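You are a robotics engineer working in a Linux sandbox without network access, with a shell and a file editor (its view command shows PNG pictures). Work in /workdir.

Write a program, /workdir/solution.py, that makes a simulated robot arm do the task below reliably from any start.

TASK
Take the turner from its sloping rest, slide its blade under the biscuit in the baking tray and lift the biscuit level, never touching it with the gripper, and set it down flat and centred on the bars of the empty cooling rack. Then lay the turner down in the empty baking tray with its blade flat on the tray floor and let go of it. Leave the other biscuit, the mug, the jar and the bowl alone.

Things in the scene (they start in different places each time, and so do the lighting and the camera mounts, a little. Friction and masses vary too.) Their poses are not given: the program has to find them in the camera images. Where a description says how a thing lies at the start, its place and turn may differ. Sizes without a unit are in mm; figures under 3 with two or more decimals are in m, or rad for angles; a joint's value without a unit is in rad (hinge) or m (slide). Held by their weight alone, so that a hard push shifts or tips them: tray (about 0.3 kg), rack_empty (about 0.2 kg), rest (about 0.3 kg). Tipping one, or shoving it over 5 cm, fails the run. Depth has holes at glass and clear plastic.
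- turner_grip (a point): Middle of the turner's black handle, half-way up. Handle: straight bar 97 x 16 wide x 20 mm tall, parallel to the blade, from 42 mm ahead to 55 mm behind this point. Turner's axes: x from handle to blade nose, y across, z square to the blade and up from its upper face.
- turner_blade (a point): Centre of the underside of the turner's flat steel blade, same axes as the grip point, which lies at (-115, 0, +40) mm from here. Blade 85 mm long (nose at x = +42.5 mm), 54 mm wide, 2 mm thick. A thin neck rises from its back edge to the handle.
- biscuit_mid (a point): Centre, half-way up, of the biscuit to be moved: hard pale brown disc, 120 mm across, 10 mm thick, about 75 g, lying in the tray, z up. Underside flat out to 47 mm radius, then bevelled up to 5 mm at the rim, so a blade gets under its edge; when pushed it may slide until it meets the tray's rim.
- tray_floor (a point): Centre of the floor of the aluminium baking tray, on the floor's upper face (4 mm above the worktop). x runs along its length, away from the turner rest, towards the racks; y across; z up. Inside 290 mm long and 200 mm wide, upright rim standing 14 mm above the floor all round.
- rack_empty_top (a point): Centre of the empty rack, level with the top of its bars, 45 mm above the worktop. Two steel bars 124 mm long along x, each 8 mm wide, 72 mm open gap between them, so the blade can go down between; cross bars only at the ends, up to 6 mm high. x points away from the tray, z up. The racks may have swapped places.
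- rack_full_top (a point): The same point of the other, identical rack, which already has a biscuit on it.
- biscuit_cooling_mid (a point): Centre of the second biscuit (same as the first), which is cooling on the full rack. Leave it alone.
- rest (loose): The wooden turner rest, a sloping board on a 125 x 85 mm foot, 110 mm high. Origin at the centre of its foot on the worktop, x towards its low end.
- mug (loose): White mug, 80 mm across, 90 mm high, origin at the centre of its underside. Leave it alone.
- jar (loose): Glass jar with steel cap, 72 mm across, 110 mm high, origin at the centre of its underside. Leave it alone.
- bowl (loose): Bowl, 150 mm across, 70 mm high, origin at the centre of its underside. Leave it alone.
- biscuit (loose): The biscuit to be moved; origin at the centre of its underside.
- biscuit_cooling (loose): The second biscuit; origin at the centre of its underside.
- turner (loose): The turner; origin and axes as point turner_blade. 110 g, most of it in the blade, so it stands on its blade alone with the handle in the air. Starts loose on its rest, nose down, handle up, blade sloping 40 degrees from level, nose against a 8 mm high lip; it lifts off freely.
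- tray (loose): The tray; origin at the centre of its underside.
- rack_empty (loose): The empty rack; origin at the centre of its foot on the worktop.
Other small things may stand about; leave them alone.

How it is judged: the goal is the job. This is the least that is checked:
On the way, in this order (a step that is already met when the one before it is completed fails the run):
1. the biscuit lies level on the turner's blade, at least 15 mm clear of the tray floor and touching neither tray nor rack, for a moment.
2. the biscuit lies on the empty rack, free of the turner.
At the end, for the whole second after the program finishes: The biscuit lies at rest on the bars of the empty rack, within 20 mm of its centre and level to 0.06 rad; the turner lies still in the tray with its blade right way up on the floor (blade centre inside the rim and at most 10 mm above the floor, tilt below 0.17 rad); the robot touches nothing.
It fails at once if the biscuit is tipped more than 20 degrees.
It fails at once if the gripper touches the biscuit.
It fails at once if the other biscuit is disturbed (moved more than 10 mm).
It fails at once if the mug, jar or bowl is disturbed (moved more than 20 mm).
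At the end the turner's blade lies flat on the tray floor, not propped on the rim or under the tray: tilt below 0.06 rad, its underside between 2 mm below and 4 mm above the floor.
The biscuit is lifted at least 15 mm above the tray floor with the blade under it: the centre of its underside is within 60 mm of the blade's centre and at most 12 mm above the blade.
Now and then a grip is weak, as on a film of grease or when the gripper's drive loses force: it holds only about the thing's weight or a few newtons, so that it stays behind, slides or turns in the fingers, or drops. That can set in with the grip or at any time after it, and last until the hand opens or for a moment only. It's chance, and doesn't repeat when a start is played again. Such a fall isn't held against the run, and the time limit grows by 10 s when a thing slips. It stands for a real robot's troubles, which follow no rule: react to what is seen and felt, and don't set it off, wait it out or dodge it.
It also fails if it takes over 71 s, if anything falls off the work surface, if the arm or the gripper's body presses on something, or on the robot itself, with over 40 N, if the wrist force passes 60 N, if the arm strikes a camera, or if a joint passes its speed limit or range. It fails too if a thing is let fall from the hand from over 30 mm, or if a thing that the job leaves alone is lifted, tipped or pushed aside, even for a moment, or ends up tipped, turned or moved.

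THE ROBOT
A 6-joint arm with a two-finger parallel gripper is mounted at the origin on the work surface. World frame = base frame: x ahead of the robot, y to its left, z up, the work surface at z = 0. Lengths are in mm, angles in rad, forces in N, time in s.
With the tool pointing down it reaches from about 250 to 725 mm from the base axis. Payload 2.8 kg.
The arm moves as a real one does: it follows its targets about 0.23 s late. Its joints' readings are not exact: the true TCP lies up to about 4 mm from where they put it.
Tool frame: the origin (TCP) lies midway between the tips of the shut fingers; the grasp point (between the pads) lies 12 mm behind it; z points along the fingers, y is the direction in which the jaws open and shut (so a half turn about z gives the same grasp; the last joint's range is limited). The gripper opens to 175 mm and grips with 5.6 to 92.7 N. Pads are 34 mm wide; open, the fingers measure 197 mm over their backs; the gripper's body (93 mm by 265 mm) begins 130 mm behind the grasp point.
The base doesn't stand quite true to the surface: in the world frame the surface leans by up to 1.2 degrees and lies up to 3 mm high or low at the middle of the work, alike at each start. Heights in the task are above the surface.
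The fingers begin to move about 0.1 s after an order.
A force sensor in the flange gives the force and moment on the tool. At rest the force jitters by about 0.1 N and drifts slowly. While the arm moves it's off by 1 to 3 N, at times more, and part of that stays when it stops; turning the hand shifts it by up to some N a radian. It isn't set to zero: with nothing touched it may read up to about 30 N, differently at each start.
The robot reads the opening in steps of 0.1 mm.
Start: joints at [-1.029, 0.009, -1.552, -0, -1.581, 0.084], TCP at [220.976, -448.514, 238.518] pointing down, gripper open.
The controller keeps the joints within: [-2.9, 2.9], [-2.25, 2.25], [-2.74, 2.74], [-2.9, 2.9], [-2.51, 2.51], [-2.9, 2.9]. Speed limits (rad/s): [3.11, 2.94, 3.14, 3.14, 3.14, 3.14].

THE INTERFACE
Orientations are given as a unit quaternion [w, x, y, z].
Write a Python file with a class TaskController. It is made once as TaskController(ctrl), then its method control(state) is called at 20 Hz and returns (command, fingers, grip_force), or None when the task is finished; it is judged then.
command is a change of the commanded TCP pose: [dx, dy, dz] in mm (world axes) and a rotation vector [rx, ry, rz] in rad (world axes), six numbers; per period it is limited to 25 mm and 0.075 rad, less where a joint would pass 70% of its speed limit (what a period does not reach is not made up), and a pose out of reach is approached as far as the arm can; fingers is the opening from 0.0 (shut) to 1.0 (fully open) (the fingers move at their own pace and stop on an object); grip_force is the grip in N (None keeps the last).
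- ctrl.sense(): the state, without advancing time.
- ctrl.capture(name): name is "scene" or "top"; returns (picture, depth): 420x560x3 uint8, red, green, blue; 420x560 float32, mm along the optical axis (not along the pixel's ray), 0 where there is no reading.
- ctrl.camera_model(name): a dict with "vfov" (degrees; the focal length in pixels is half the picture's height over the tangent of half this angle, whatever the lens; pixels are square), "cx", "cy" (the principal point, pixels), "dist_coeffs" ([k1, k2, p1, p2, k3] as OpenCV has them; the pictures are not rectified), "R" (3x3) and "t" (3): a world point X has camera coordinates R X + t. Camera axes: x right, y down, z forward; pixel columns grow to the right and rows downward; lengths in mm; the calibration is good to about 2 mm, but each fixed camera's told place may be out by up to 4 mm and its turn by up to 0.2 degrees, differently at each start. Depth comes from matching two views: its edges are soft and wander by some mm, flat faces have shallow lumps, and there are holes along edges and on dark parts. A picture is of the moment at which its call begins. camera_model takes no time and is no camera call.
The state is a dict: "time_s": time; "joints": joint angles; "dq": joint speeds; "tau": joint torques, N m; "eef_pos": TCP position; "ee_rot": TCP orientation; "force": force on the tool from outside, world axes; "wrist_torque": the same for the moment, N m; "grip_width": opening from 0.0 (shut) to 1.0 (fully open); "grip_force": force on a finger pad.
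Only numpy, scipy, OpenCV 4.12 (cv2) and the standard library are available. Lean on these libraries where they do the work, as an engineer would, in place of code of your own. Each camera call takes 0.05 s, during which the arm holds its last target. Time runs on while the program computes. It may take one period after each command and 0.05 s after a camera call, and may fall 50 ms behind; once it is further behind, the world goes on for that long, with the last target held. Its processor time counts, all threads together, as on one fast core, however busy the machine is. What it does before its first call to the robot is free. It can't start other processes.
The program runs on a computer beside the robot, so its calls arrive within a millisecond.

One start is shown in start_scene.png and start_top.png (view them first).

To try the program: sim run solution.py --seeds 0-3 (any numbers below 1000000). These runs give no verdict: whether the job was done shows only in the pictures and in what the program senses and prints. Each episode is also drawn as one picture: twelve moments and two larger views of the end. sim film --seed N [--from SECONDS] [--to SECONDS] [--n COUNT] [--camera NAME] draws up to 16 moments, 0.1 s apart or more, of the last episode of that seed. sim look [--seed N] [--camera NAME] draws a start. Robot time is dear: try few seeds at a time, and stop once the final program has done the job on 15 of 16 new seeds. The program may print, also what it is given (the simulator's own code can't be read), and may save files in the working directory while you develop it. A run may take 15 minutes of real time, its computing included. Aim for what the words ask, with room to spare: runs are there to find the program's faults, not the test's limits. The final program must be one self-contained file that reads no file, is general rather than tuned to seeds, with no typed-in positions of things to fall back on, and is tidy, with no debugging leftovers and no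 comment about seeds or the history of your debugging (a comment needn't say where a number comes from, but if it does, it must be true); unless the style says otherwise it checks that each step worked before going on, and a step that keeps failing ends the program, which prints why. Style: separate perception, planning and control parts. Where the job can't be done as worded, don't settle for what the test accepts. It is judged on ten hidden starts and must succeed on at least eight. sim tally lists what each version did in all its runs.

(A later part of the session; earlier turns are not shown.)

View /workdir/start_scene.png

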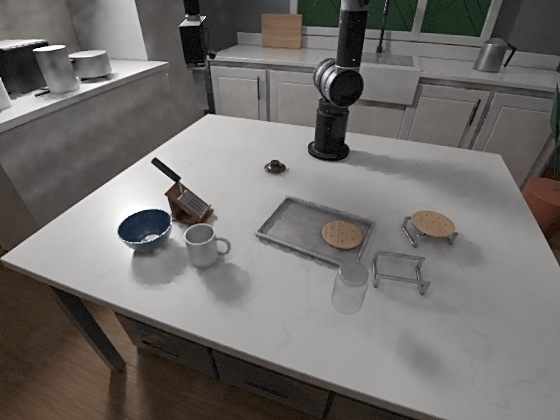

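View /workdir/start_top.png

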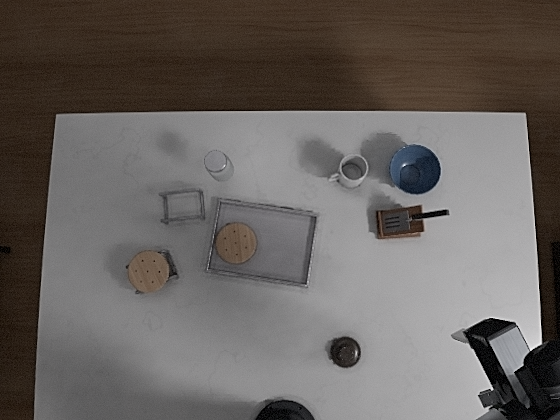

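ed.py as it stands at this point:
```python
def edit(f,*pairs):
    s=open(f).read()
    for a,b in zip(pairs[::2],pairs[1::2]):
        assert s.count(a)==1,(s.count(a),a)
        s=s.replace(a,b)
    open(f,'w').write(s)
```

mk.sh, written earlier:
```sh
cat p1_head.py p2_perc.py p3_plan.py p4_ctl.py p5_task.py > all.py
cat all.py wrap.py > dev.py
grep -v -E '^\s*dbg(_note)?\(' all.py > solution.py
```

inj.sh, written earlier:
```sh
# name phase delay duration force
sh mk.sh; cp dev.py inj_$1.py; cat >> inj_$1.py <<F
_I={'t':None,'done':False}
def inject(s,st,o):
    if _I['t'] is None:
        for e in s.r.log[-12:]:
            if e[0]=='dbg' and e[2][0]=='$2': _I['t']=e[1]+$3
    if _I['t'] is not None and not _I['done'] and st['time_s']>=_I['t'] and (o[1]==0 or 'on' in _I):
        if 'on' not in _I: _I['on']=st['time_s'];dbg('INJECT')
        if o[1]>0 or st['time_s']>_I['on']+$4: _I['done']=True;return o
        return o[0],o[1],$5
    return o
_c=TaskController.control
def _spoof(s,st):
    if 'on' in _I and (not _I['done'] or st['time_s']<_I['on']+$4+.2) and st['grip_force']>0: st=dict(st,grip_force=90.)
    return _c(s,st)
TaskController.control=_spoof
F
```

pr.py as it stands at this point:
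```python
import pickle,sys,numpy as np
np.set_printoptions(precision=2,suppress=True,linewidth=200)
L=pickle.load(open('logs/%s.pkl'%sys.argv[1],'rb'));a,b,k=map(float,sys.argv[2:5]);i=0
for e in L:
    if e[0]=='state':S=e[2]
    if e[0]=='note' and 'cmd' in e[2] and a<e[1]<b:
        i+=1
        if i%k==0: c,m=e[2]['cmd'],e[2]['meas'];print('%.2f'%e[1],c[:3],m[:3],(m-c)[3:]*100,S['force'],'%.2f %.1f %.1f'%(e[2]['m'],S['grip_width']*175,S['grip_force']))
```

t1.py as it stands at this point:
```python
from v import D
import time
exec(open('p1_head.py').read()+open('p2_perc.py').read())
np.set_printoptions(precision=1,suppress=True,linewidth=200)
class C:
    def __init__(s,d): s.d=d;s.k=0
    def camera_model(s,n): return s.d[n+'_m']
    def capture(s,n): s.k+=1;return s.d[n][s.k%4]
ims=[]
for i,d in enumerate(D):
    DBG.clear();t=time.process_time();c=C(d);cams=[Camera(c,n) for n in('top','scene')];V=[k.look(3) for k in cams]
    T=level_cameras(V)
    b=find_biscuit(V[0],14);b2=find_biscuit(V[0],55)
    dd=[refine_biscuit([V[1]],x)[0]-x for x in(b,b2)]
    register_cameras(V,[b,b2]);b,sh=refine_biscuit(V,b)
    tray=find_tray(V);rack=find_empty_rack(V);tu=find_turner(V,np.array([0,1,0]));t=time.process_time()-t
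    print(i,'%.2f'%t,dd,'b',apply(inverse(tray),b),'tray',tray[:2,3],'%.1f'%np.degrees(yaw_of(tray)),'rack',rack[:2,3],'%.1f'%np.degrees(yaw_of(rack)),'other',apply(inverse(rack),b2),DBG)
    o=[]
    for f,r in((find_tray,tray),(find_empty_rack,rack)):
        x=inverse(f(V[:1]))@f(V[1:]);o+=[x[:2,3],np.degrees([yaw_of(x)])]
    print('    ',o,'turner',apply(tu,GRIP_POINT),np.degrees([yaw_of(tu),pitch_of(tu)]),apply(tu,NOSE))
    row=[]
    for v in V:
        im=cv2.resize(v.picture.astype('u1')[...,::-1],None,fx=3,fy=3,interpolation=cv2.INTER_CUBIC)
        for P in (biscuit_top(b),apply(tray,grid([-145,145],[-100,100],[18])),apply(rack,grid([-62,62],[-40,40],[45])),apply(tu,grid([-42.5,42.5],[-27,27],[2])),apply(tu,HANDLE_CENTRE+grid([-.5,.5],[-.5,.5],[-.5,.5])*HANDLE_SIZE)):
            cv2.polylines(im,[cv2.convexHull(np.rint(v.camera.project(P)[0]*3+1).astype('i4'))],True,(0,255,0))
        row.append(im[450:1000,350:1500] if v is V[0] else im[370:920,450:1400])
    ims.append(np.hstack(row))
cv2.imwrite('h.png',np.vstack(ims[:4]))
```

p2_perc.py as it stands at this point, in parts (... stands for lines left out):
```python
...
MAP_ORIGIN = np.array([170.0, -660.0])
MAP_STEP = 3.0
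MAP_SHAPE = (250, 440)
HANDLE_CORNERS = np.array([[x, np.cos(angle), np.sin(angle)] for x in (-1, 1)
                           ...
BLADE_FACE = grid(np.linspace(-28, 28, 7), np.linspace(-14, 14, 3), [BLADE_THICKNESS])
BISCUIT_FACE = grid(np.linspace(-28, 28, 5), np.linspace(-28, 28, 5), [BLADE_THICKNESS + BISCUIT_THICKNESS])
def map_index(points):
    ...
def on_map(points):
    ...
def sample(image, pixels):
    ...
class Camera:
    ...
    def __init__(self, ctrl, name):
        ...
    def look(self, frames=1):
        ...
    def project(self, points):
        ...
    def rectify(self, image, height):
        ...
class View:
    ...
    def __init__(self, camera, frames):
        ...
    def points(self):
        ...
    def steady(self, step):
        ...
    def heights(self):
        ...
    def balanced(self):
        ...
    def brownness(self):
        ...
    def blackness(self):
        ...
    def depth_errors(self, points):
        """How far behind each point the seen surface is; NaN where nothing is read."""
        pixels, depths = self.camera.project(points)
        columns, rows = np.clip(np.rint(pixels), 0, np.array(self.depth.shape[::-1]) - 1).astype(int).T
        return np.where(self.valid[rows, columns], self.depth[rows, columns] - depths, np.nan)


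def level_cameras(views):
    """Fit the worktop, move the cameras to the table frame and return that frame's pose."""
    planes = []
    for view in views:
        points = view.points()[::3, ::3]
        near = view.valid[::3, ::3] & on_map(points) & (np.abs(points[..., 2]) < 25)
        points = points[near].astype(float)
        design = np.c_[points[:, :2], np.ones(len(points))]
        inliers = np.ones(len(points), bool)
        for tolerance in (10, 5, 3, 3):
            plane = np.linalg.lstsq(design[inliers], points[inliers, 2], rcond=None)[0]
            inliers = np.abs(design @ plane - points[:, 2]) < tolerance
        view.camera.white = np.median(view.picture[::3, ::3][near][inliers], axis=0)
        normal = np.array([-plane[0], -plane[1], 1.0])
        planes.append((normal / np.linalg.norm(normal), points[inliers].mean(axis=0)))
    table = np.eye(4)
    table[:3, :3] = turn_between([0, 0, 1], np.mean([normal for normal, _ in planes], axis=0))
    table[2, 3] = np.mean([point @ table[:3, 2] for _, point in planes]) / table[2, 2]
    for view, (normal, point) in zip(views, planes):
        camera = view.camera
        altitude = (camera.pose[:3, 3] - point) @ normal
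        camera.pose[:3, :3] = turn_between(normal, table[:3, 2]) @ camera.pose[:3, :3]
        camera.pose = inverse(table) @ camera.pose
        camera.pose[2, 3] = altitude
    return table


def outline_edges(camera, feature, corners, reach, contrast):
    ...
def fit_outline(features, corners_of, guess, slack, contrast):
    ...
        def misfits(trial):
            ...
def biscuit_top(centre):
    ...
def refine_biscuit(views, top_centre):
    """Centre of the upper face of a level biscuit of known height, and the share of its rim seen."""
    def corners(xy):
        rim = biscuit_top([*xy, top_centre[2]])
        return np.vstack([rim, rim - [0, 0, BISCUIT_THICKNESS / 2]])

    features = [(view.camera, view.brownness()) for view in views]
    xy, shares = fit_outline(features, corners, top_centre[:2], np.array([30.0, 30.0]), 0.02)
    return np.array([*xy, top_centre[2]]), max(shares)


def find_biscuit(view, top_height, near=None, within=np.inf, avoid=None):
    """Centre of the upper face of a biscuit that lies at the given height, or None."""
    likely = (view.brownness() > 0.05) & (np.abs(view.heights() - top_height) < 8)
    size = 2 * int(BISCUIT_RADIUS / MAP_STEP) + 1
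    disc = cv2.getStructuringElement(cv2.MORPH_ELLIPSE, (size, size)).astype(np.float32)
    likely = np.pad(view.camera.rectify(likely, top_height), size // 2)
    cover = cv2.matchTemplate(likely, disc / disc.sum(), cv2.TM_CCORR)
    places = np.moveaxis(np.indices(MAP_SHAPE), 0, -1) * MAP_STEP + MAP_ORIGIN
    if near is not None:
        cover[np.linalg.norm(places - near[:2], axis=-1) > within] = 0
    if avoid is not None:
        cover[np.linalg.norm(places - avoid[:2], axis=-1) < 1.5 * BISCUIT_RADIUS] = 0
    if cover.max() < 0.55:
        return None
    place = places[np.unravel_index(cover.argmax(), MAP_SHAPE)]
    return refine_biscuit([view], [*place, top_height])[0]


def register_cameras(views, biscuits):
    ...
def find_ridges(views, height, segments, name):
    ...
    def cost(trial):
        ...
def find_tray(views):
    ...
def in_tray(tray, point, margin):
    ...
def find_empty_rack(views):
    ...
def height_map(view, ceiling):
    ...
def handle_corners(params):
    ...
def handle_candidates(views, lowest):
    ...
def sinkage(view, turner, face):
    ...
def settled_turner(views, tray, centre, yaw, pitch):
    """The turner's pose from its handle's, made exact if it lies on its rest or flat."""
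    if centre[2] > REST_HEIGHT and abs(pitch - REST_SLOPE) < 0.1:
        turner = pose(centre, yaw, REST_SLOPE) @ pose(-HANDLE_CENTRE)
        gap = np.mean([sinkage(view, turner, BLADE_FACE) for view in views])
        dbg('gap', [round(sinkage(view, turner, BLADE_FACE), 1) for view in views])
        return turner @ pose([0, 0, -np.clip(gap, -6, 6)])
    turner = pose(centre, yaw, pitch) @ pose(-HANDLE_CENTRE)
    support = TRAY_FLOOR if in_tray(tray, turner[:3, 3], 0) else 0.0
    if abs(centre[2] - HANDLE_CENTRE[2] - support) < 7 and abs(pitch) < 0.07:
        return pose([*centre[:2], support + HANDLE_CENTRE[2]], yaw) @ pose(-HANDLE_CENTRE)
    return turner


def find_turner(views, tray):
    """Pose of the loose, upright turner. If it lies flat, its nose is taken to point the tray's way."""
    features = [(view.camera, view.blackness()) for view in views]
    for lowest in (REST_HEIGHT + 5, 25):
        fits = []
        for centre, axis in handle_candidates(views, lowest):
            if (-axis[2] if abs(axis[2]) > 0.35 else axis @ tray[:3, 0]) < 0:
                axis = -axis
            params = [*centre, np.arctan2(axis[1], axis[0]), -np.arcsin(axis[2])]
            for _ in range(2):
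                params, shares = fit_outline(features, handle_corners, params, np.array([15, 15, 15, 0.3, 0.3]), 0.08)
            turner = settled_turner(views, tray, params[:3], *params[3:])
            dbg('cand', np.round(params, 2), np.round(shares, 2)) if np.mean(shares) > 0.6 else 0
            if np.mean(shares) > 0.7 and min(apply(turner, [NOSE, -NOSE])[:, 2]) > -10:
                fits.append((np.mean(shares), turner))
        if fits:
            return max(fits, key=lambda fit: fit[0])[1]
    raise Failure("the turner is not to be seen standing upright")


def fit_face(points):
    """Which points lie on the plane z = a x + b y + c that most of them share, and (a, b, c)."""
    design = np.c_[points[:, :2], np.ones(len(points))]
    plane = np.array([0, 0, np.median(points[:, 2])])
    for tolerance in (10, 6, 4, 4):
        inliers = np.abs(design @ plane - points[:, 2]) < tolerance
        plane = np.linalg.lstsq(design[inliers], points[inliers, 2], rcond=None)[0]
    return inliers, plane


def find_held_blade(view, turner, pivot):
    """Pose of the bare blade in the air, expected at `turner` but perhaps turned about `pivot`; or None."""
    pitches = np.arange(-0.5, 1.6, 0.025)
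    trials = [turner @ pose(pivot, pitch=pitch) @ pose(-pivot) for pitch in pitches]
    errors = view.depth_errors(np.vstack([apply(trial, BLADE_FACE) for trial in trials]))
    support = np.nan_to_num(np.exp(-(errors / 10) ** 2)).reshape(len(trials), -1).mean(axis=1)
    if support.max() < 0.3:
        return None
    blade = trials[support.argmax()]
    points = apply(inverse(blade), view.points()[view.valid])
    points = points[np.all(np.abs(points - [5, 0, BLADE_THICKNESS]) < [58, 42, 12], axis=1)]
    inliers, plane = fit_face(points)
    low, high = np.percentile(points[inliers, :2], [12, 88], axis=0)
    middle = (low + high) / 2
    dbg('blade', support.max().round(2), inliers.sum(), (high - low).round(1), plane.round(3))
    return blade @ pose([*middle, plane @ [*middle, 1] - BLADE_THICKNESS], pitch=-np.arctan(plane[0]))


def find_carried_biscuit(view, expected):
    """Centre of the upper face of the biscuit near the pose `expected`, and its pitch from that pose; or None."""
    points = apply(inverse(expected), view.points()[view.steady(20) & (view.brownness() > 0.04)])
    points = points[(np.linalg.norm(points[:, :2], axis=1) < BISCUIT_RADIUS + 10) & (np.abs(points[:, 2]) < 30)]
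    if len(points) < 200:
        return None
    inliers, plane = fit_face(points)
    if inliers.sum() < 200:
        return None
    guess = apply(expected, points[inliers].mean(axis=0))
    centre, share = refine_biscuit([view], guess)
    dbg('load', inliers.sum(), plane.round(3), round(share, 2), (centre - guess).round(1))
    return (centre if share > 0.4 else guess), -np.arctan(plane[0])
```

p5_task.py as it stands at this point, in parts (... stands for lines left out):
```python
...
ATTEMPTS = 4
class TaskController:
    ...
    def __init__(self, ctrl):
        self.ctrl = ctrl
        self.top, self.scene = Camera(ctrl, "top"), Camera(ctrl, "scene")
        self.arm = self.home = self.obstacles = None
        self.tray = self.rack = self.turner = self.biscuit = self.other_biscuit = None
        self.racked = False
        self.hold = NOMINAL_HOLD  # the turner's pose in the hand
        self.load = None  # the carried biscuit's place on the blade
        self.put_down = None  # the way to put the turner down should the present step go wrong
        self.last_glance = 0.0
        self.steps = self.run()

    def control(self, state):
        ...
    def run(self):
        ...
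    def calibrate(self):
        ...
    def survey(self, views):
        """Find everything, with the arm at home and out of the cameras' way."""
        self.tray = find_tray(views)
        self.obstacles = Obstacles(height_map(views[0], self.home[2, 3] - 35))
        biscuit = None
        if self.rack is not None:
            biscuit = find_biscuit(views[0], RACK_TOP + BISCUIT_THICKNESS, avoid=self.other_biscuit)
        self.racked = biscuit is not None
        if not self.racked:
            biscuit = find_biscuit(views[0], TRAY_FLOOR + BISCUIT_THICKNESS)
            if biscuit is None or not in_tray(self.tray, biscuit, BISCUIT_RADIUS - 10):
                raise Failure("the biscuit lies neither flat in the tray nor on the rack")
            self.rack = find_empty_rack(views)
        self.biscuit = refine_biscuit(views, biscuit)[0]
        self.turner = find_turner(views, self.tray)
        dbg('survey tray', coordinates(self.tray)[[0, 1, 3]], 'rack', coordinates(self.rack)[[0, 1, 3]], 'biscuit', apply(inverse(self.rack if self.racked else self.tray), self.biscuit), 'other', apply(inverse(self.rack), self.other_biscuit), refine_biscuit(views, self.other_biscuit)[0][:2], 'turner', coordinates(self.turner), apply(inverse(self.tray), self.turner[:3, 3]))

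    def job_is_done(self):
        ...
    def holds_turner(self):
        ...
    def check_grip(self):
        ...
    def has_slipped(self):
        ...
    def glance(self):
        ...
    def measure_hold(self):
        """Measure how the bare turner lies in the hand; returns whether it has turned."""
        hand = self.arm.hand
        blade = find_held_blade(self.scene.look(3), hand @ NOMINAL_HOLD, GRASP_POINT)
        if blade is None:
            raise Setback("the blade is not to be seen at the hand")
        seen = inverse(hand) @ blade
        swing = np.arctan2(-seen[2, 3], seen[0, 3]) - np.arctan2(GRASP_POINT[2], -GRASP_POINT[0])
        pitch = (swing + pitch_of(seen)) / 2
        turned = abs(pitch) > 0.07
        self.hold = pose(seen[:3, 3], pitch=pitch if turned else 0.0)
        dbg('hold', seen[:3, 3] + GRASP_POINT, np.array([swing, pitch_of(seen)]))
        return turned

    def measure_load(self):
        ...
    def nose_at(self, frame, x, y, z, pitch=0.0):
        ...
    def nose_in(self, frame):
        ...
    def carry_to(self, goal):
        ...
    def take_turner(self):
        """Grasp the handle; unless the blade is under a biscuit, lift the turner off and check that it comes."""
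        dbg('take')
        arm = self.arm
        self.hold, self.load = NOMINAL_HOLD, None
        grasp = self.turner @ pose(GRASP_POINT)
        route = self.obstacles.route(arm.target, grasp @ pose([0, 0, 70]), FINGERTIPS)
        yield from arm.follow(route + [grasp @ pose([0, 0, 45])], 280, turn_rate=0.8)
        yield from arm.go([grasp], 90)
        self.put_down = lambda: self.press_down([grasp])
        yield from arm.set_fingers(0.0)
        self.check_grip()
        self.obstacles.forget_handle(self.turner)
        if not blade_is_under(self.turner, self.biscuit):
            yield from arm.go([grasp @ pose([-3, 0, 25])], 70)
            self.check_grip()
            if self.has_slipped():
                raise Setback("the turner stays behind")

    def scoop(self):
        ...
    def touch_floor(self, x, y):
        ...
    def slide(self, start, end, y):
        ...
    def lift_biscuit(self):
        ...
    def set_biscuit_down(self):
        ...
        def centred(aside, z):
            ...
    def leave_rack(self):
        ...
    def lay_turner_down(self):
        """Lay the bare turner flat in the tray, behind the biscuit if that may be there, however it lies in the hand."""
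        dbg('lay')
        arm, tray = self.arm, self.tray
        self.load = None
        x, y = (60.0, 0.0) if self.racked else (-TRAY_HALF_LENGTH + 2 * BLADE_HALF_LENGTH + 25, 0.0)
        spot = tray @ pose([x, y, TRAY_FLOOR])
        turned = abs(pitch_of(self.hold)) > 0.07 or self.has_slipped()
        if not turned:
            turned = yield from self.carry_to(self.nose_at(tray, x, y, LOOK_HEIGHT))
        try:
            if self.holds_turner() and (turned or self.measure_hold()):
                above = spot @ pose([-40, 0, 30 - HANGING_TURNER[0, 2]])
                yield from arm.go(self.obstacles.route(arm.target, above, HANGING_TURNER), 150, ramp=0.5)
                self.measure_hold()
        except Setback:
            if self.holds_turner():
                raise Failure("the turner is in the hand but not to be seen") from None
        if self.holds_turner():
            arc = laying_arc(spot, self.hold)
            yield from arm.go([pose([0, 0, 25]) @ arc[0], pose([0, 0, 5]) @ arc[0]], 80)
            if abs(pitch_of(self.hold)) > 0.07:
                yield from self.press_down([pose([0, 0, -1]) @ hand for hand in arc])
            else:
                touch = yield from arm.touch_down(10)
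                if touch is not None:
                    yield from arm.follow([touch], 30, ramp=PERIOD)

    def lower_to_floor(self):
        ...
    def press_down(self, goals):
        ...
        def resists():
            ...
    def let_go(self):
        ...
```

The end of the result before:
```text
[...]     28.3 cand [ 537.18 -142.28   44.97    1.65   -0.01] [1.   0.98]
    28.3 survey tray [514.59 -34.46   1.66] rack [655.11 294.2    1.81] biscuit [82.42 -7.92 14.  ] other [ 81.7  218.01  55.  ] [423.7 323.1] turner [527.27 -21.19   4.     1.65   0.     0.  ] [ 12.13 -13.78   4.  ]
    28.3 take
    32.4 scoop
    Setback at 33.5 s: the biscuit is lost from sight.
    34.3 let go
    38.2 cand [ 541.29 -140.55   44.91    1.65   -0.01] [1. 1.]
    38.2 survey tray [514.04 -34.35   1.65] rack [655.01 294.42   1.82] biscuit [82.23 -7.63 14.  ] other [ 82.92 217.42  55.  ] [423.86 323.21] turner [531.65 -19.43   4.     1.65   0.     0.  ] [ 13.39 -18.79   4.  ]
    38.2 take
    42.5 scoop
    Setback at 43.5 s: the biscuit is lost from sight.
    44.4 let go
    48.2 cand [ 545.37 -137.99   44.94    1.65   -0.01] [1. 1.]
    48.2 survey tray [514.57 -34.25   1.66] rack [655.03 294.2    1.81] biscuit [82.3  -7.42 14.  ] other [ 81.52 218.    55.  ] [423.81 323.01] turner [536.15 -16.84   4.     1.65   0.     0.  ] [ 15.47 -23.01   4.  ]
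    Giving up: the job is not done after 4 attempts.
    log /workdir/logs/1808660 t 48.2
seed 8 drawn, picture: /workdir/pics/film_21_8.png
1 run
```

```bash
cd /workdir; cat > rp.py <<'E'
import pickle,glob,sys
def dbg(*a): print(*a)
def dbg_note(**k): pass
exec(open('all.py').read())
np.set_printoptions(precision=2,suppress=True,linewidth=200)
class Log:
    def __init__(s,f):
        s.L=pickle.load(open('logs/%s.pkl'%f,'rb'));s.caps=sum([pickle.load(open(g,'rb')) for g in sorted(glob.glob('logs/%s_c*'%f))],[])
        s.cams={n:Camera(s,n) for n in('top','scene')}
        k=[e[2] for e in s.L if e[0]=='note' and 'cams' in e[2]][0]
        for c,(p,w) in zip(s.cams.values(),k['cams']): c.pose,c.white=p,w
    def camera_model(s,n): return [e[3] for e in s.L if e[0]=='model' and e[2]==n][0]
    def view(s,t,n='scene'):
        c=[x for x in s.caps if x[1]==n];t=min((x[0] for x in c),key=lambda x:abs(x-t))
        return View(s.cams[n],[x[2] for x in c if x[0]==t])
E
cat > t5.py <<'E'
exec(open('rp.py').read())
l=Log(1808660);r=[]
for t in(0,13.6):
    v=l.view(t);sl=np.s_[160:280,220:400];b=v.brownness()
    r.append(np.hstack([v.picture.astype('u1')[...,::-1][sl],cv2.applyColorMap(np.clip(b[sl]*1000+80,0,255).astype('u1'),cv2.COLORMAP_TURBO),cv2.applyColorMap(np.clip(v.heights()[sl]*6+30,0,255).astype('u1'),cv2.COLORMAP_TURBO)]))
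    p=v.camera.project(np.array([[515.,45,14],[520,-100,4]]))[0].astype(int);print([(b[y,x],v.picture[y,x]) for x,y in p],v.camera.white)
cv2.imwrite('h.png',cv2.resize(np.vstack(r),None,fx=3,fy=3))
E
python3 t5.py
```

View /workdir/h.png

```text
[(np.float32(0.02269448), array([195.33, 185.33, 174.33], dtype=float32)), (np.float32(-0.012739104), array([255., 255., 255.], dtype=float32))] [143.33 140.33 137.67]
[(np.float32(0.028752517), array([200.5, 188. , 175.5], dtype=float32)), (np.float32(-0.012739104), array([255., 255., 255.], dtype=float32))] [143.33 140.33 137.67]
```

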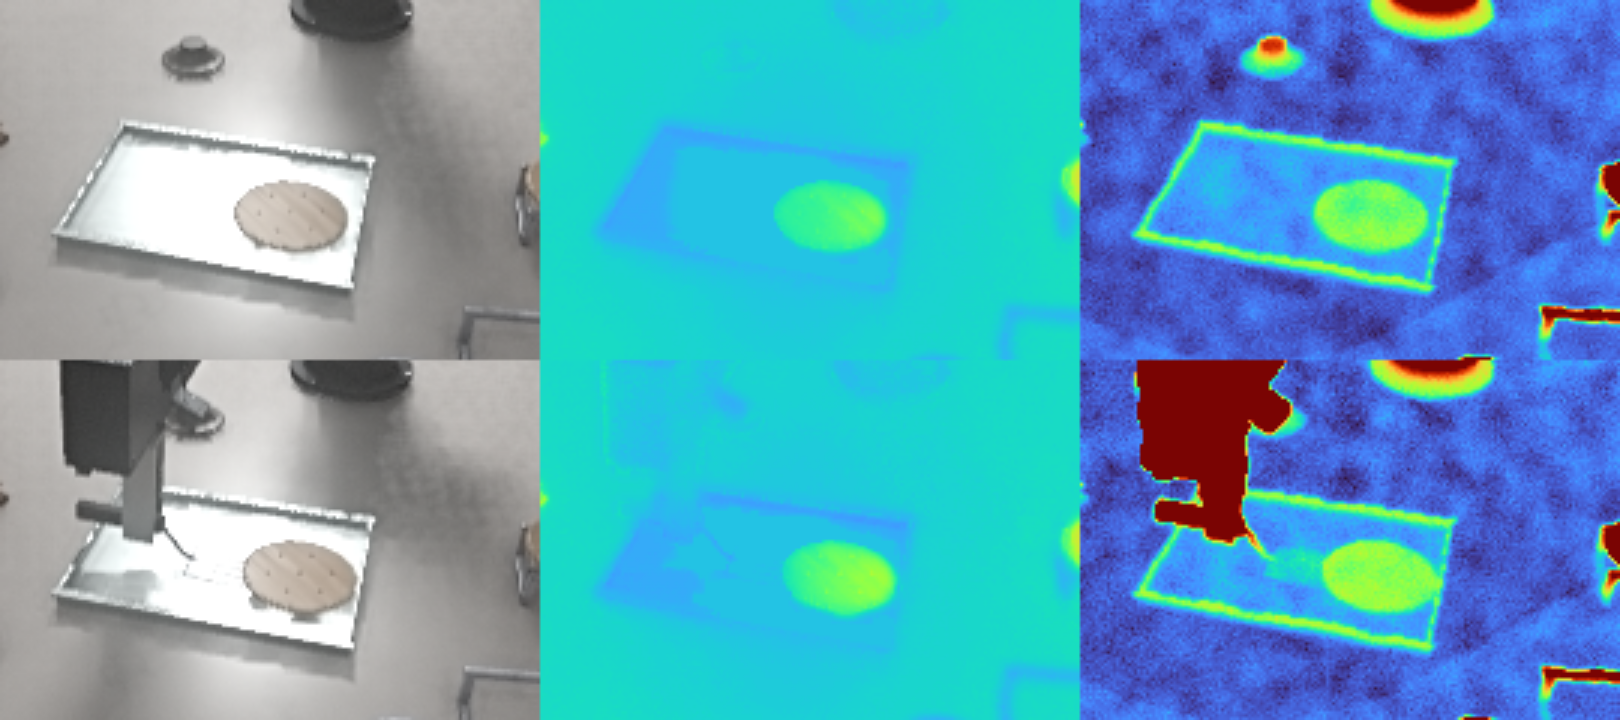

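```bash
cd /workdir; python3 - <<'E'
from ed import edit
s=open('p2_perc.py').read()
a=s.index('def find_carried_biscuit')
s=s[:a]+'''def find_carried_biscuit(view, expected):
    """Centre of the upper face of the biscuit near the pose `expected`, and its pitch from that pose; or None.

    Shape decides, since glare can wash out the biscuit's colour; colour only refines the place.
    """
    points = apply(inverse(expected), view.points()[view.steady(20)])
    radii = np.linalg.norm(points[:, :2], axis=1)
    near = (radii < BISCUIT_RADIUS + 20) & (np.abs(points[:, 2]) < 30)
    core = points[near & (radii < 0.7 * BISCUIT_RADIUS)]
    if len(core) < 80:
        return None
    points = points[near]
    face = points[np.abs(plane_heights(fit_plane(core), points) - points[:, 2]) < 4]
    middle, spread = extent(face)
    if np.any(np.abs(spread / BISCUIT_RADIUS - 1.3) > 0.35):
        return None
    plane = fit_plane(face[np.linalg.norm(face[:, :2] - middle, axis=1) < BISCUIT_RADIUS - 8])
    guess = apply(expected, [*middle, plane_heights(plane, middle)])
    centre, share = refine_biscuit([view], guess)
    dbg('load', len(face), spread, plane.round(3), round(share, 2), (centre - guess).round(1))
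    return (centre if share > 0.45 else guess), -np.arctan(plane[0])


'''
a=s.index('def fit_face');b=s.index('def find_held_blade')
s=s[:a]+'''def extent(points):
    """Middle and spread in x and y of the bulk of the points."""
    low, high = np.percentile(points[:, :2], [12, 88], axis=0)
    return (low + high) / 2, high - low


'''+s[b:]
open('p2_perc.py','w').write(s)
edit('p2_perc.py',
'def level_cameras','''def plane_heights(plane, points):
    return points[..., :2] @ plane[:2] + plane[2]


def fit_plane(points):
    """(a, b, c) of the gently sloping plane z = a x + b y + c that most of the points share."""
    design = np.c_[points[:, :2], np.ones(len(points))]
    plane = np.array([0, 0, np.median(points[:, 2])])
    for tolerance in (10, 6, 4, 3.5):
        inliers = np.abs(design @ plane - points[:, 2]) < tolerance
        plane = np.linalg.lstsq(design[inliers], points[inliers, 2], rcond=None)[0]
    return plane


def level_cameras''',
'''        design = np.c_[points[:, :2], np.ones(len(points))]
        inliers = np.ones(len(points), bool)
        for tolerance in (10, 5, 3, 3):
            plane = np.linalg.lstsq(design[inliers], points[inliers, 2], rcond=None)[0]
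            inliers = np.abs(design @ plane - points[:, 2]) < tolerance
''','''        plane = fit_plane(points)
        inliers = np.abs(plane_heights(plane, points) - points[:, 2]) < 3
''',
'''    inliers, plane = fit_face(points)
    low, high = np.percentile(points[inliers, :2], [12, 88], axis=0)
    middle = (low + high) / 2
    dbg('blade', support.max().round(2), inliers.sum(), (high - low).round(1), plane.round(3))
    return blade @ pose([*middle, plane @ [*middle, 1] - BLADE_THICKNESS], pitch=-np.arctan(plane[0]))''',
'''    plane = fit_plane(points)
    middle, _ = extent(points[np.abs(plane_heights(plane, points) - points[:, 2]) < 4])
    dbg('blade', support.max().round(2), plane.round(3))
    return blade @ pose([*middle, plane_heights(plane, middle) - BLADE_THICKNESS], pitch=-np.arctan(plane[0]))''',
'np.array([30.0, 30.0]), 0.02)','np.array([30.0, 30.0]), 0.01)',
'''def find_biscuit(view, top_height, near=None, within=np.inf, avoid=None):''','def find_biscuit(view, top_height, avoid=None):',
'''    likely = (view.brownness() > 0.05) & (np.abs(view.heights() - top_height) < 8)''','''    likely = (np.abs(view.heights() - top_height) < 7) * np.where(view.brownness() > 0.04, 1.0, 0.75)''',
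'''    if near is not None:
        cover[np.linalg.norm(places - near[:2], axis=-1) > within] = 0
''','',
'''    for lowest in (REST_HEIGHT + 5, 25):''','''    for lowest, least_share in ((REST_HEIGHT + 5, 0.55), (25, 0.78)):''',
'np.mean(shares) > 0.7 and','np.mean(shares) > least_share and',
'abs(pitch - REST_SLOPE) < 0.1:','abs(pitch - REST_SLOPE) < 0.17:')
edit('p5_task.py',
'''        self.hold = NOMINAL_HOLD  # the turner's pose in the hand
''','''        self.hold = NOMINAL_HOLD  # the turner's pose in the hand
        self.side_error = 0.0  # how far the cameras see the held blade beside where the joints put it
''',
'''        dbg('hold',''','''        if not turned:
            self.side_error = seen[1, 3]
        dbg('hold',''',
'''        self.hold, self.load = NOMINAL_HOLD, None
        grasp = self.turner @ pose(GRASP_POINT)''','''        self.hold, self.load = pose([0, self.side_error, 0]) @ NOMINAL_HOLD, None
        grasp = self.turner @ inverse(self.hold)''')
E
sh mk.sh; cat > t6.py <<'E'
exec(open('rp.py').read())
import os
for f in sorted(glob.glob('logs/1*.pkl')):
    l=Log(os.path.basename(f)[:-4]);print(f)
    sv=[e[2] for e in l.L if e[0]=='dbg' and e[2][0]=='survey tray'][0];tray=pose([*sv[1][:2],0],sv[1][2])
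    for e in l.L:
        if e[0]=='note' and 'meas' in e[2]: hand=from_coordinates(e[2]['meas'])
        if e[0]=='dbg' and e[2][0]=='load at':
            r=find_carried_biscuit(l.view(e[1]),hand@NOMINAL_HOLD@pose([20.5,0,12]));assert r is not None
        if e[0]=='dbg' and (e[2][0]=='halfway'): assert find_carried_biscuit(l.view(e[1]),tray@pose([85,sv[5][1],16])) is not None
        if e[0]=='dbg' and (e[2][0]=='hold'): assert find_carried_biscuit(l.view(e[1]),hand@NOMINAL_HOLD@pose([20.5,0,12])) is None
    if '1808660' in f: print(find_carried_biscuit(l.view(13.6),tray@pose([85,sv[5][1],16])))
E
OMP_NUM_THREADS=1 python3 t6.py
```

```text
logs/1745375.pkl
load 1355 [78.68 76.66] [-0.03  0.   -0.13] 0.99 [-1.3 -4.2  0. ]
load 1187 [72.73 72.56] [-0.01 -0.01  3.39] 0.92 [-3. -2.  0.]
load 957 [72.52 70.07] [-0.03  0.01  3.98] 0.86 [-5.  -1.5  0. ]
logs/1745739.pkl
load 726 [81.08 75.19] [-0.02  0.01 -1.31] 1.0 [-2.5 -4.4  0. ]
load 643 [72.98 71.84] [-0.06  0.01 -5.66] 0.74 [-6.4 -2.1  0. ]
load 567 [72.21 69.13] [-0.09  0.   -5.43] 0.95 [-7.5 -1.5  0. ]
logs/1747237.pkl
load 762 [81.45 74.67] [-0.02  0.01 -1.21] 1.0 [-3.7 -6.1  0. ]
load 656 [72.43 71.29] [-0.02  0.   -2.54] 0.9 [-4.3 -3.5  0. ]
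load 1008 [73.2  68.99] [-0.02 -0.01 -2.55] 0.8 [-3.5 -1.9  0. ]
logs/1747858.pkl
load 948 [81.95 74.14] [-0.02  0.01 -2.1 ] 0.53 [-1.8 -0.9  0. ]
load 865 [73.95 72.25] [-0.02  0.01 -3.4 ] 0.49 [-1.2  2.   0. ]
load 967 [73.47 69.55] [-0.01 -0.02 -2.3 ] 0.69 [-3.6  0.7  0. ]
logs/1773089.pkl
load 898 [80.14 75.35] [-0.02  0.   -1.25] 0.66 [-1.6 -5.8  0. ]
load 793 [72.63 71.67] [-0.    0.   -0.41] 0.7 [-0.6 -3.6  0. ]
load 930 [72.31 68.99] [-0.01  0.01  0.21] 0.87 [-3.3 -1.8  0. ]
logs/1785274.pkl
load 776 [80.93 75.11] [-0.04  0.01 -1.35] 0.8 [-4.1 -4.   0. ]
load 685 [72.59 72.79] [-0.01  0.   -0.96] 0.68 [-2.7  0.7  0. ]
load 585 [73.6  66.89] [-0.02  0.01  0.05] 0.75 [-8.7 -0.   0. ]
logs/1794622.pkl
load 729 [81.98 74.86] [-0.03  0.01 -1.07] 0.94 [-6.  -4.5  0. ]
load 675 [74.47 74.68] [ -0.16   0.   -19.05] 0.71 [-7.9 -4.3  0. ]
load 704 [80.04 72.84] [-0.05  0.01  2.42] 0.96 [-6.7 -4.7  0. ]
load 613 [71.08 73.21] [-0.03 -0.   -0.22] 0.88 [-6.6 -3.4  0. ]
load 700 [73.42 68.87] [-0.02  0.01 -0.6 ] 0.91 [-6.  -0.2  0. ]
logs/1808660.pkl
load 744 [80.62 75.5 ] [-0.01 -0.01 -0.79] 0.97 [-3.7 -3.9  0. ]
(array([514.14,  50.06,  15.2 ]), np.float64(0.009265216006167558))
```

```bash
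cd /workdir; rm logs/*.cap; sh inj.sh D carry 0.8 99 9; sh inj.sh E lower 1.2 99 5.6; sh inj.sh F carry 1.0 0.3 5.6
(sim run inj_D.py --seeds 8-8; sim run inj_E.py --seeds 9-9; sim run inj_F.py --seeds 10-10) | grep -v -E "route z| blade | load [0-9]|gap|cand"
```

```text
seed 8: ran (39.58 s, 0.63 s of it while the program computed)
  peaks (forces smoothed over 0.04 s; joint_speed as a share of its limit): {'wrist_N': 6.29, 'joint_speed': 0.53}
  printed:
    0.0 survey tray [514.32 -34.44   1.66] rack [655.07 294.22   1.81] biscuit [74.58 -6.97 14.  ] other [ 81.31 218.07  55.  ] [423.42 323.24] turner [ 513.99 -367.94   52.39    1.35    0.7     0.  ] [-332.27   28.66   52.39]
    0.0 take
    4.9 scoop
    8.3 hold [-3.8  -5.93 -1.7 ] [ 0.03 -0.  ]
    11.6 touch -1.4643054364925998
    13.6 halfway [84.12 -7.18 14.8 ] 0.030564377682596254
    15.8 lift
    16.9 load at [19.33 -3.06 11.94] [0.03]
    16.9 carry
    17.7 INJECT
    18.8 load at [21.32 -6.29  0.09] [0.07]
    20.9 load at [19.28 -6.7  11.39] [0.02]
    20.9 lower
    22.9 leave
    25.0 lay
    27.4 hold [-5.64 -5.29 -9.96] [0.11 0.11]
    29.8 hold [-6.95 -7.21 -9.68] [0.11 0.09]
    33.9 let go
    37.7 survey tray [514.14 -34.45   1.66] rack [655.07 294.22   1.81] biscuit [ 0.15 -2.03 55.  ] other [ 81.31 218.07  55.  ] [423.51 323.18] turner [510.12 -16.81   4.     1.65   0.     0.  ] [17.93  2.49  4.  ]
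    Done: the biscuit lies 2 mm from the rack's centre and the turner flat in the tray.
    log /workdir/logs/1831035 t 37.7
seed 8 drawn, picture: /workdir/pics/film_22_8.png
1 run
seed 9: ran (35.58 s, 0.33 s of it while the program computed)
  peaks (forces smoothed over 0.04 s; joint_speed as a share of its limit): {'wrist_N': 8.03, 'joint_speed': 0.49}
  printed:
    0.0 survey tray [521.76 -69.77   1.66] rack [578.3  357.74   1.84] biscuit [67.87 23.98 14.  ] other [-68.43 237.14  55.  ] [364.11 228.28] turner [ 505.97 -411.89   52.19    1.21    0.7     0.  ] [-339.39   45.97   52.19]
    0.0 take
    4.8 scoop
    8.5 hold [-3.85 -4.13 -3.64] [0.05 0.02]
    11.8 touch -1.6009264076826373
    13.8 halfway [84.07 24.52 14.48] 0.030247526772200977
    16.0 lift
    17.2 load at [18.42 -2.4  11.37] [0.01]
    17.2 carry
    20.5 load at [19.02  0.64 11.83] [0.02]
    20.5 lower
    21.7 INJECT
    22.4 leave
    24.5 lay
    27.3 hold [-4.2  -5.04 -3.65] [ 0.05 -0.01]
    30.2 let go
    33.8 survey tray [521.59 -69.75   1.66] rack [578.3  357.74   1.84] biscuit [ 1.03 -0.72 55.  ] other [-68.43 237.14  55.  ] [364.04 228.38] turner [519.77 -51.92   4.     1.66   0.     0.  ] [17.92  0.3   4.  ]
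    Done: the biscuit lies 1 mm from the rack's centre and the turner flat in the tray.
    log /workdir/logs/1843393 t 33.8
seed 9 drawn, picture: /workdir/pics/film_23_9.png
1 run
seed 10: ran (31.94 s, 0.54 s of it while the program computed)
  peaks (forces smoothed over 0.04 s; joint_speed as a share of its limit): {'wrist_N': 9.4, 'joint_speed': 0.44}
  printed:
    0.0 survey tray [588.88 -28.03   1.47] rack [388.4  238.93   1.87] biscuit [ 61.33 -20.73  14.  ] other [  -2.73 -232.77   55.  ] [611.02 308.41] turner [ 579.83 -347.36   51.53    1.6     0.7     0.  ] [-318.52  -24.38   51.53]
    0.0 take
    5.0 scoop
    8.4 hold [-1.19 -5.4  -1.68] [ 0.02 -0.01]
    11.7 touch -0.9826288070581506
    13.9 halfway [ 83.37 -20.33  14.73] 0.05462036467875851
    16.1 lift
    17.3 load at [19.1  -4.78 11.42] [0.02]
    17.3 carry
    18.3 INJECT
    Setback at 19.2 s: the biscuit is not on the blade.
    19.2 lay
    21.9 *** WEAK 50.6 15.9
    21.9 *** weak ends 90.0 15.7
    22.0 hold [-19.91  -6.24 -34.16] [0.37 0.37]
    26.2 let go
    Giving up: the biscuit lies neither flat in the tray nor on the rack.
    log /workdir/logs/1853107 t 30.1
seed 10 drawn, picture: /workdir/pics/film_24_10.png
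1 run
```

```bash
cd /workdir; sim film --seed 10 --from 18.2 --to 21.2 --n 12 --camera scene
```

View /workdir/pics/film_24_10.png

```text
picture: /workdir/pics/part_0_10.png
```

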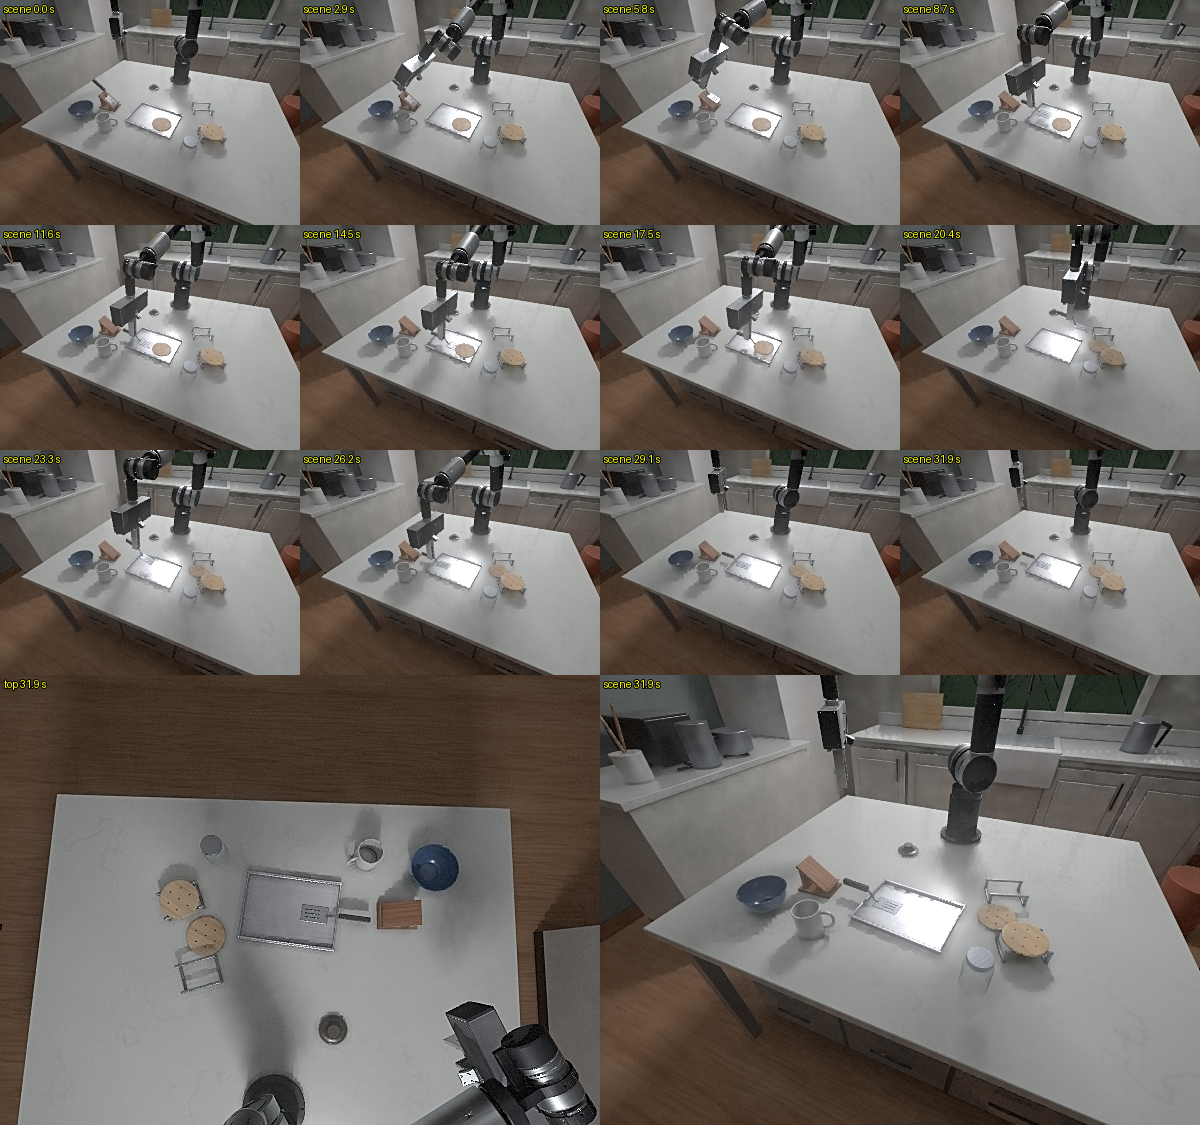

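View /workdir/pics/part_0_10.png

```bash
cd /workdir; python3 pr.py 1853107 18.0 20.6 1; python3 pr.py 1831035 17.5 19 1
```

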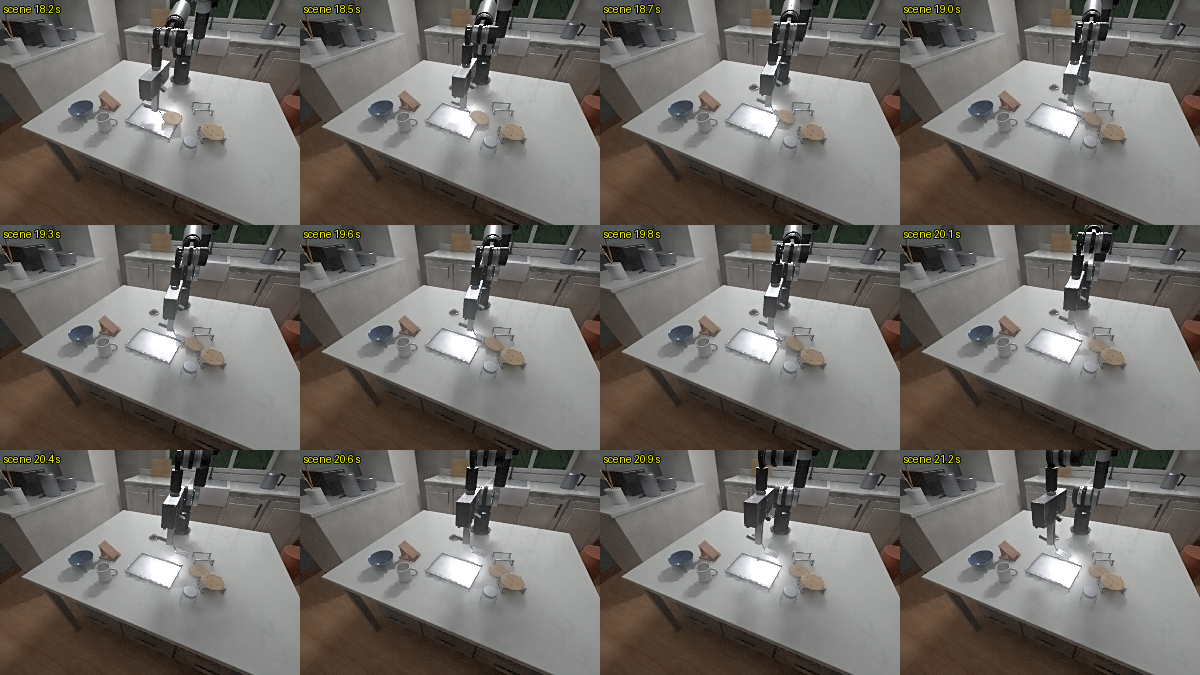

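```text
18.05 [550.59 -16.    78.17] [581.63 -50.96  75.57] [-7.26 -0.03  0.23] [ 4.81 21.15  9.23] -0.23 15.7 90.0
18.10 [544.43  -9.5   78.86] [576.42 -45.63  76.55] [-7.54 -0.03  0.35] [ 3.57 21.02  9.6 ] -0.24 15.7 90.0
18.15 [538.28  -3.    79.66] [571.96 -40.35  77.37] [-7.82 -0.04  0.28] [ 6.14 19.57  9.47] -0.41 15.7 90.0
18.25 [526.39   9.56  83.  ] [559.7  -27.13  78.4 ] [-7.74 -0.07  0.31] [ 3.41 21.47  9.68] -0.19 15.7 90.0
18.30 [520.56  15.71  85.07] [553.75 -20.87  79.2 ] [-7.73 -0.08  0.34] [ 3.63 21.03  9.25] -0.19 15.7 90.0
18.35 [514.72  21.88  87.03] [548.62 -15.04  80.05] [-7.82 -0.09  0.26] [ 5.39 20.29 10.08] -0.24 16.0 90.0
18.45 [503.04  34.21  90.78] [536.04  -1.51  82.32] [-7.61 -0.12  0.25] [ 2.6  20.99 10.  ] -0.10 16.0 90.0
18.50 [497.19  40.39  92.48] [530.6    4.7   83.93] [-7.62 -0.14  0.13] [ 3.67 20.38  9.16] -0.05 16.0 90.0
18.55 [497.19  40.39  92.48] [525.81  10.47  85.54] [-6.43 -0.15 -0.02] [ 4.65 19.57  9.46] -0.28 16.0 90.0
18.65 [497.19  40.39  92.48] [514.32  23.86  88.97] [-3.6  -0.19 -0.26] [ 3.8  21.21  9.24] -0.06 16.0 90.0
18.70 [497.19  40.39  92.48] [508.75  29.77  90.82] [-2.34 -0.21 -0.27] [ 3.44 21.78  8.73] -0.15 15.7 90.0
18.75 [497.19  40.39  92.48] [504.93  34.09  92.33] [-1.45 -0.22 -0.34] [ 3.12 22.43  9.12] -0.10 15.7 90.0
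18.80 [497.19  40.39  92.48] [502.59  36.88  93.2 ] [-0.89 -0.22 -0.4 ] [ 3.8  20.99  9.14] -0.17 15.7 90.0
18.85 [497.19  40.39  92.48] [501.04  38.48  93.43] [-0.57 -0.22 -0.38] [ 4.16 21.3   9.63] -0.19 15.7 90.0
18.90 [497.19  40.39  92.48] [499.85  39.3   93.2 ] [-0.39 -0.22 -0.28] [ 3.94 20.63  9.8 ] -0.24 15.7 90.0
18.95 [497.19  40.39  92.48] [498.97  39.72  92.84] [-0.3  -0.22 -0.16] [ 4.14 20.41 10.07] -0.23 15.7 90.0
19.00 [497.19  40.39  92.48] [498.32  39.89  92.51] [-0.26 -0.21 -0.06] [ 4.3  20.23  9.74] -0.22 15.7 90.0
19.05 [497.19  40.39  92.48] [497.87  40.02  92.29] [-0.24 -0.21  0.  ] [ 4.24 20.62 10.07] -0.21 15.7 90.0
19.10 [497.19  40.39  92.48] [497.6   40.13  92.23] [-0.21 -0.21  0.03] [ 4.05 20.85  9.75] -0.22 15.7 90.0
19.15 [497.19  40.39  92.48] [497.47  40.14  92.26] [-0.19 -0.19  0.04] [ 4.08 20.52  9.94] -0.22 15.7 90.0
19.20 [497.41  40.11  93.09] [497.41  40.11  92.34] [0. 0. 0.] [ 4.32 20.53  9.64] -0.20 15.7 90.0
19.45 [497.41  40.11  96.84] [497.33  40.23  92.69] [ 0.1   0.07 -0.05] [ 4.25 20.42 10.38] -0.24 15.7 90.0
19.50 [497.41  40.11  99.84] [497.31  40.23  92.75] [ 0.1   0.08 -0.05] [ 4.59 20.36  9.87] -0.22 15.7 90.0
19.55 [497.41  40.11 103.59] [497.09  40.24  92.84] [ 0.12  0.08 -0.01] [ 4.61 20.41  9.73] -0.21 15.7 90.0
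19.60 [497.41  40.11 108.09] [496.42  40.13  93.26] [0.12 0.09 0.13] [ 4.5  20.57  9.46] -0.21 15.7 90.0
19.65 [497.41  40.11 113.34] [495.42  39.97  94.12] [0.12 0.11 0.32] [ 3.77 20.62  8.88] -0.25 15.7 90.0
19.70 [497.41  40.11 119.34] [494.91  39.89  96.06] [0.13 0.11 0.43] [ 3.89 21.02  8.95] -0.24 15.7 90.0
19.75 [497.41  40.11 126.09] [495.14  39.95  99.27] [0.13 0.11 0.39] [ 3.88 20.69  8.31] -0.25 15.7 90.0
19.80 [497.41  40.11 133.59] [495.71  40.03 103.39] [0.13 0.11 0.27] [ 3.56 20.54  9.1 ] -0.25 15.7 90.0
19.85 [497.41  40.11 141.09] [496.23  40.11 108.23] [0.13 0.11 0.17] [ 4.51 20.56 10.04] -0.26 15.7 90.0
19.90 [497.41  40.11 148.59] [496.6   40.17 113.66] [0.14 0.1  0.1 ] [ 4.35 20.4   9.07] -0.27 15.7 90.0
19.95 [497.65  39.7  155.62] [496.84  40.19 119.67] [0.2  0.1  0.05] [ 4.42 19.48  9.44] -0.35 15.7 90.0
20.00 [498.27  38.64 161.89] [497.11  40.21 126.27] [0.37 0.11 0.  ] [ 3.93 18.95  9.48] -0.30 15.7 90.0
20.05 [499.27  36.93 167.41] [497.36  40.26 133.22] [ 0.63  0.1  -0.05] [ 3.79 19.88  9.28] -0.17 15.7 90.0
20.10 [500.64  34.58 172.19] [497.66  40.23 140.33] [ 0.99  0.1  -0.11] [ 4.07 20.62  8.93] -0.17 15.7 90.0
20.15 [502.4   31.58 176.21] [498.    40.21 147.29] [ 1.46  0.1  -0.15] [ 3.8  21.05  9.6 ] -0.19 15.7 90.0
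20.20 [504.54  27.94 179.5 ] [498.48  40.21 153.91] [ 2.01  0.09 -0.19] [ 4.18 20.86 10.59] -0.09 15.7 90.0
20.25 [507.05  23.64 182.06] [499.18  39.68 159.97] [ 2.61  0.09 -0.22] [ 3.65 21.56 10.69] -0.07 15.7 90.0
20.30 [509.95  18.7  183.88] [500.2   38.19 165.42] [ 3.19  0.09 -0.23] [ 3.76 22.02  9.91] -0.10 15.7 90.0
20.35 [513.22  13.12 184.95] [501.57  35.81 170.54] [ 3.71  0.08 -0.29] [ 4.47 21.26  8.94] -0.13 15.7 90.0
20.40 [516.87   6.88 185.27] [503.44  32.65 175.44] [ 4.2   0.08 -0.44] [ 3.79 21.66 10.58] -0.12 15.7 90.0
20.45 [520.67   0.41 185.32] [505.68  28.83 179.39] [ 4.61  0.08 -0.54] [ 3.66 20.47 11.41] -0.13 15.7 90.0
20.50 [524.46  -6.06 185.36] [508.15  24.36 182.15] [ 4.92  0.08 -0.55] [ 4.79 21.45 11.5 ] -0.13 15.7 90.0
20.55 [528.25 -12.53 185.43] [510.86  19.28 183.82] [ 5.14  0.09 -0.48] [ 3.69 21.07 11.53] -0.14 15.7 90.0
17.51 [542.99 -31.24  76.35] [525.08 -64.48  74.35] [-2.23  0.04 -0.47] [-2.36  1.85  8.33] -0.05 15.6 90.0
17.56 [547.69 -23.58  76.64] [527.11 -60.89  75.16] [-2.49  0.03 -0.45] [-3.55  0.98  7.85] -0.18 15.6 90.0
17.66 [557.08  -8.28  77.43] [533.77 -49.15  76.36] [-2.65 -0.02 -0.31] [-2.01  3.06  9.18] 0.04 15.6 90.0
17.71 [561.77  -0.63  77.96] [537.49 -42.78  76.54] [-2.61 -0.03 -0.28] [-1.61  3.91  8.  ] 0.01 15.6 90.0
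17.76 [566.46   7.01  78.6 ] [540.77 -36.52  76.61] [-2.69 -0.05 -0.16] [-3.14  2.21  7.66] -0.14 16.0 90.0
17.86 [575.71  22.09  80.82] [550.04 -20.92  77.34] [-2.62 -0.09 -0.08] [-1.93  4.25  6.94] 0.06 16.0 90.0
17.91 [580.23  29.45  82.68] [554.65 -13.43  77.53] [-2.54 -0.1  -0.1 ] [-2.86  2.96  7.48] 0.05 16.0 90.0
17.96 [584.73  36.78  84.72] [558.39  -6.54  77.78] [-2.59 -0.11 -0.  ] [-2.49  1.12  7.67] -0.10 16.0 90.0
18.06 [593.72  51.43  88.74] [568.03   9.31  79.71] [-2.54 -0.13  0.03] [-1.07  3.47  7.81] 0.09 16.0 90.0
18.11 [598.22  58.76  90.59] [572.73  16.77  80.7 ] [-2.49 -0.14 -0.03] [-1.23  2.79  8.61] 0.08 16.0 90.0
18.16 [598.22  58.76  90.59] [576.53  23.56  81.78] [-2.1  -0.15  0.05] [-2.01  1.13  6.68] -0.09 16.0 90.0
18.26 [598.22  58.76  90.59] [586.15  39.17  85.69] [-1.19 -0.16  0.04] [-1.08  2.83  7.86] 0.08 16.0 90.0
18.31 [598.22  58.76  90.59] [590.82  46.3   87.29] [-0.7  -0.17 -0.07] [-0.6   2.99  8.62] 0.17 16.0 90.0
18.36 [598.22  58.76  90.59] [593.79  51.54  88.23] [-0.33 -0.18 -0.08] [-1.31  4.04  8.04] 0.15 16.0 90.0
18.41 [598.22  58.76  90.59] [595.25  54.77  88.7 ] [-0.14 -0.18  0.01] [-1.2   3.42  7.62] 0.13 16.0 90.0
18.46 [598.22  58.76  90.59] [595.98  56.55  89.09] [-0.06 -0.18  0.08] [-2.07  2.65  7.28] 0.08 16.0 90.0
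18.51 [598.22  58.76  90.59] [596.46  57.46  89.53] [-0.06 -0.18  0.11] [-2.21  2.2   7.7 ] 0.04 16.0 90.0
18.56 [598.22  58.76  90.59] [596.88  57.87  89.97] [-0.09 -0.18  0.08] [-2.05  2.25  7.95] 0.01 16.0 90.0
18.61 [598.22  58.76  90.59] [597.29  58.08  90.4 ] [-0.12 -0.18  0.04] [-1.97  2.26  7.98] -0.01 16.0 90.0
18.66 [598.22  58.76  90.59] [597.61  58.23  90.73] [-0.14 -0.18 -0.  ] [-1.86  1.9   7.61] -0.02 16.0 90.0
18.71 [598.22  58.76  90.59] [597.77  58.34  90.85] [-0.15 -0.18 -0.02] [-2.25  2.08  7.58] -0.03 16.0 90.0
18.76 [598.22  58.76  90.59] [597.93  58.44  90.95] [-0.16 -0.18 -0.03] [-1.9   2.08  7.37] -0.02 16.0 90.0
18.81 [598.    58.52  90.93] [598.    58.52  90.93] [ 0.    0.33 -0.  ] [-2.02  1.87  7.49] -0.02 16.0 90.0
```

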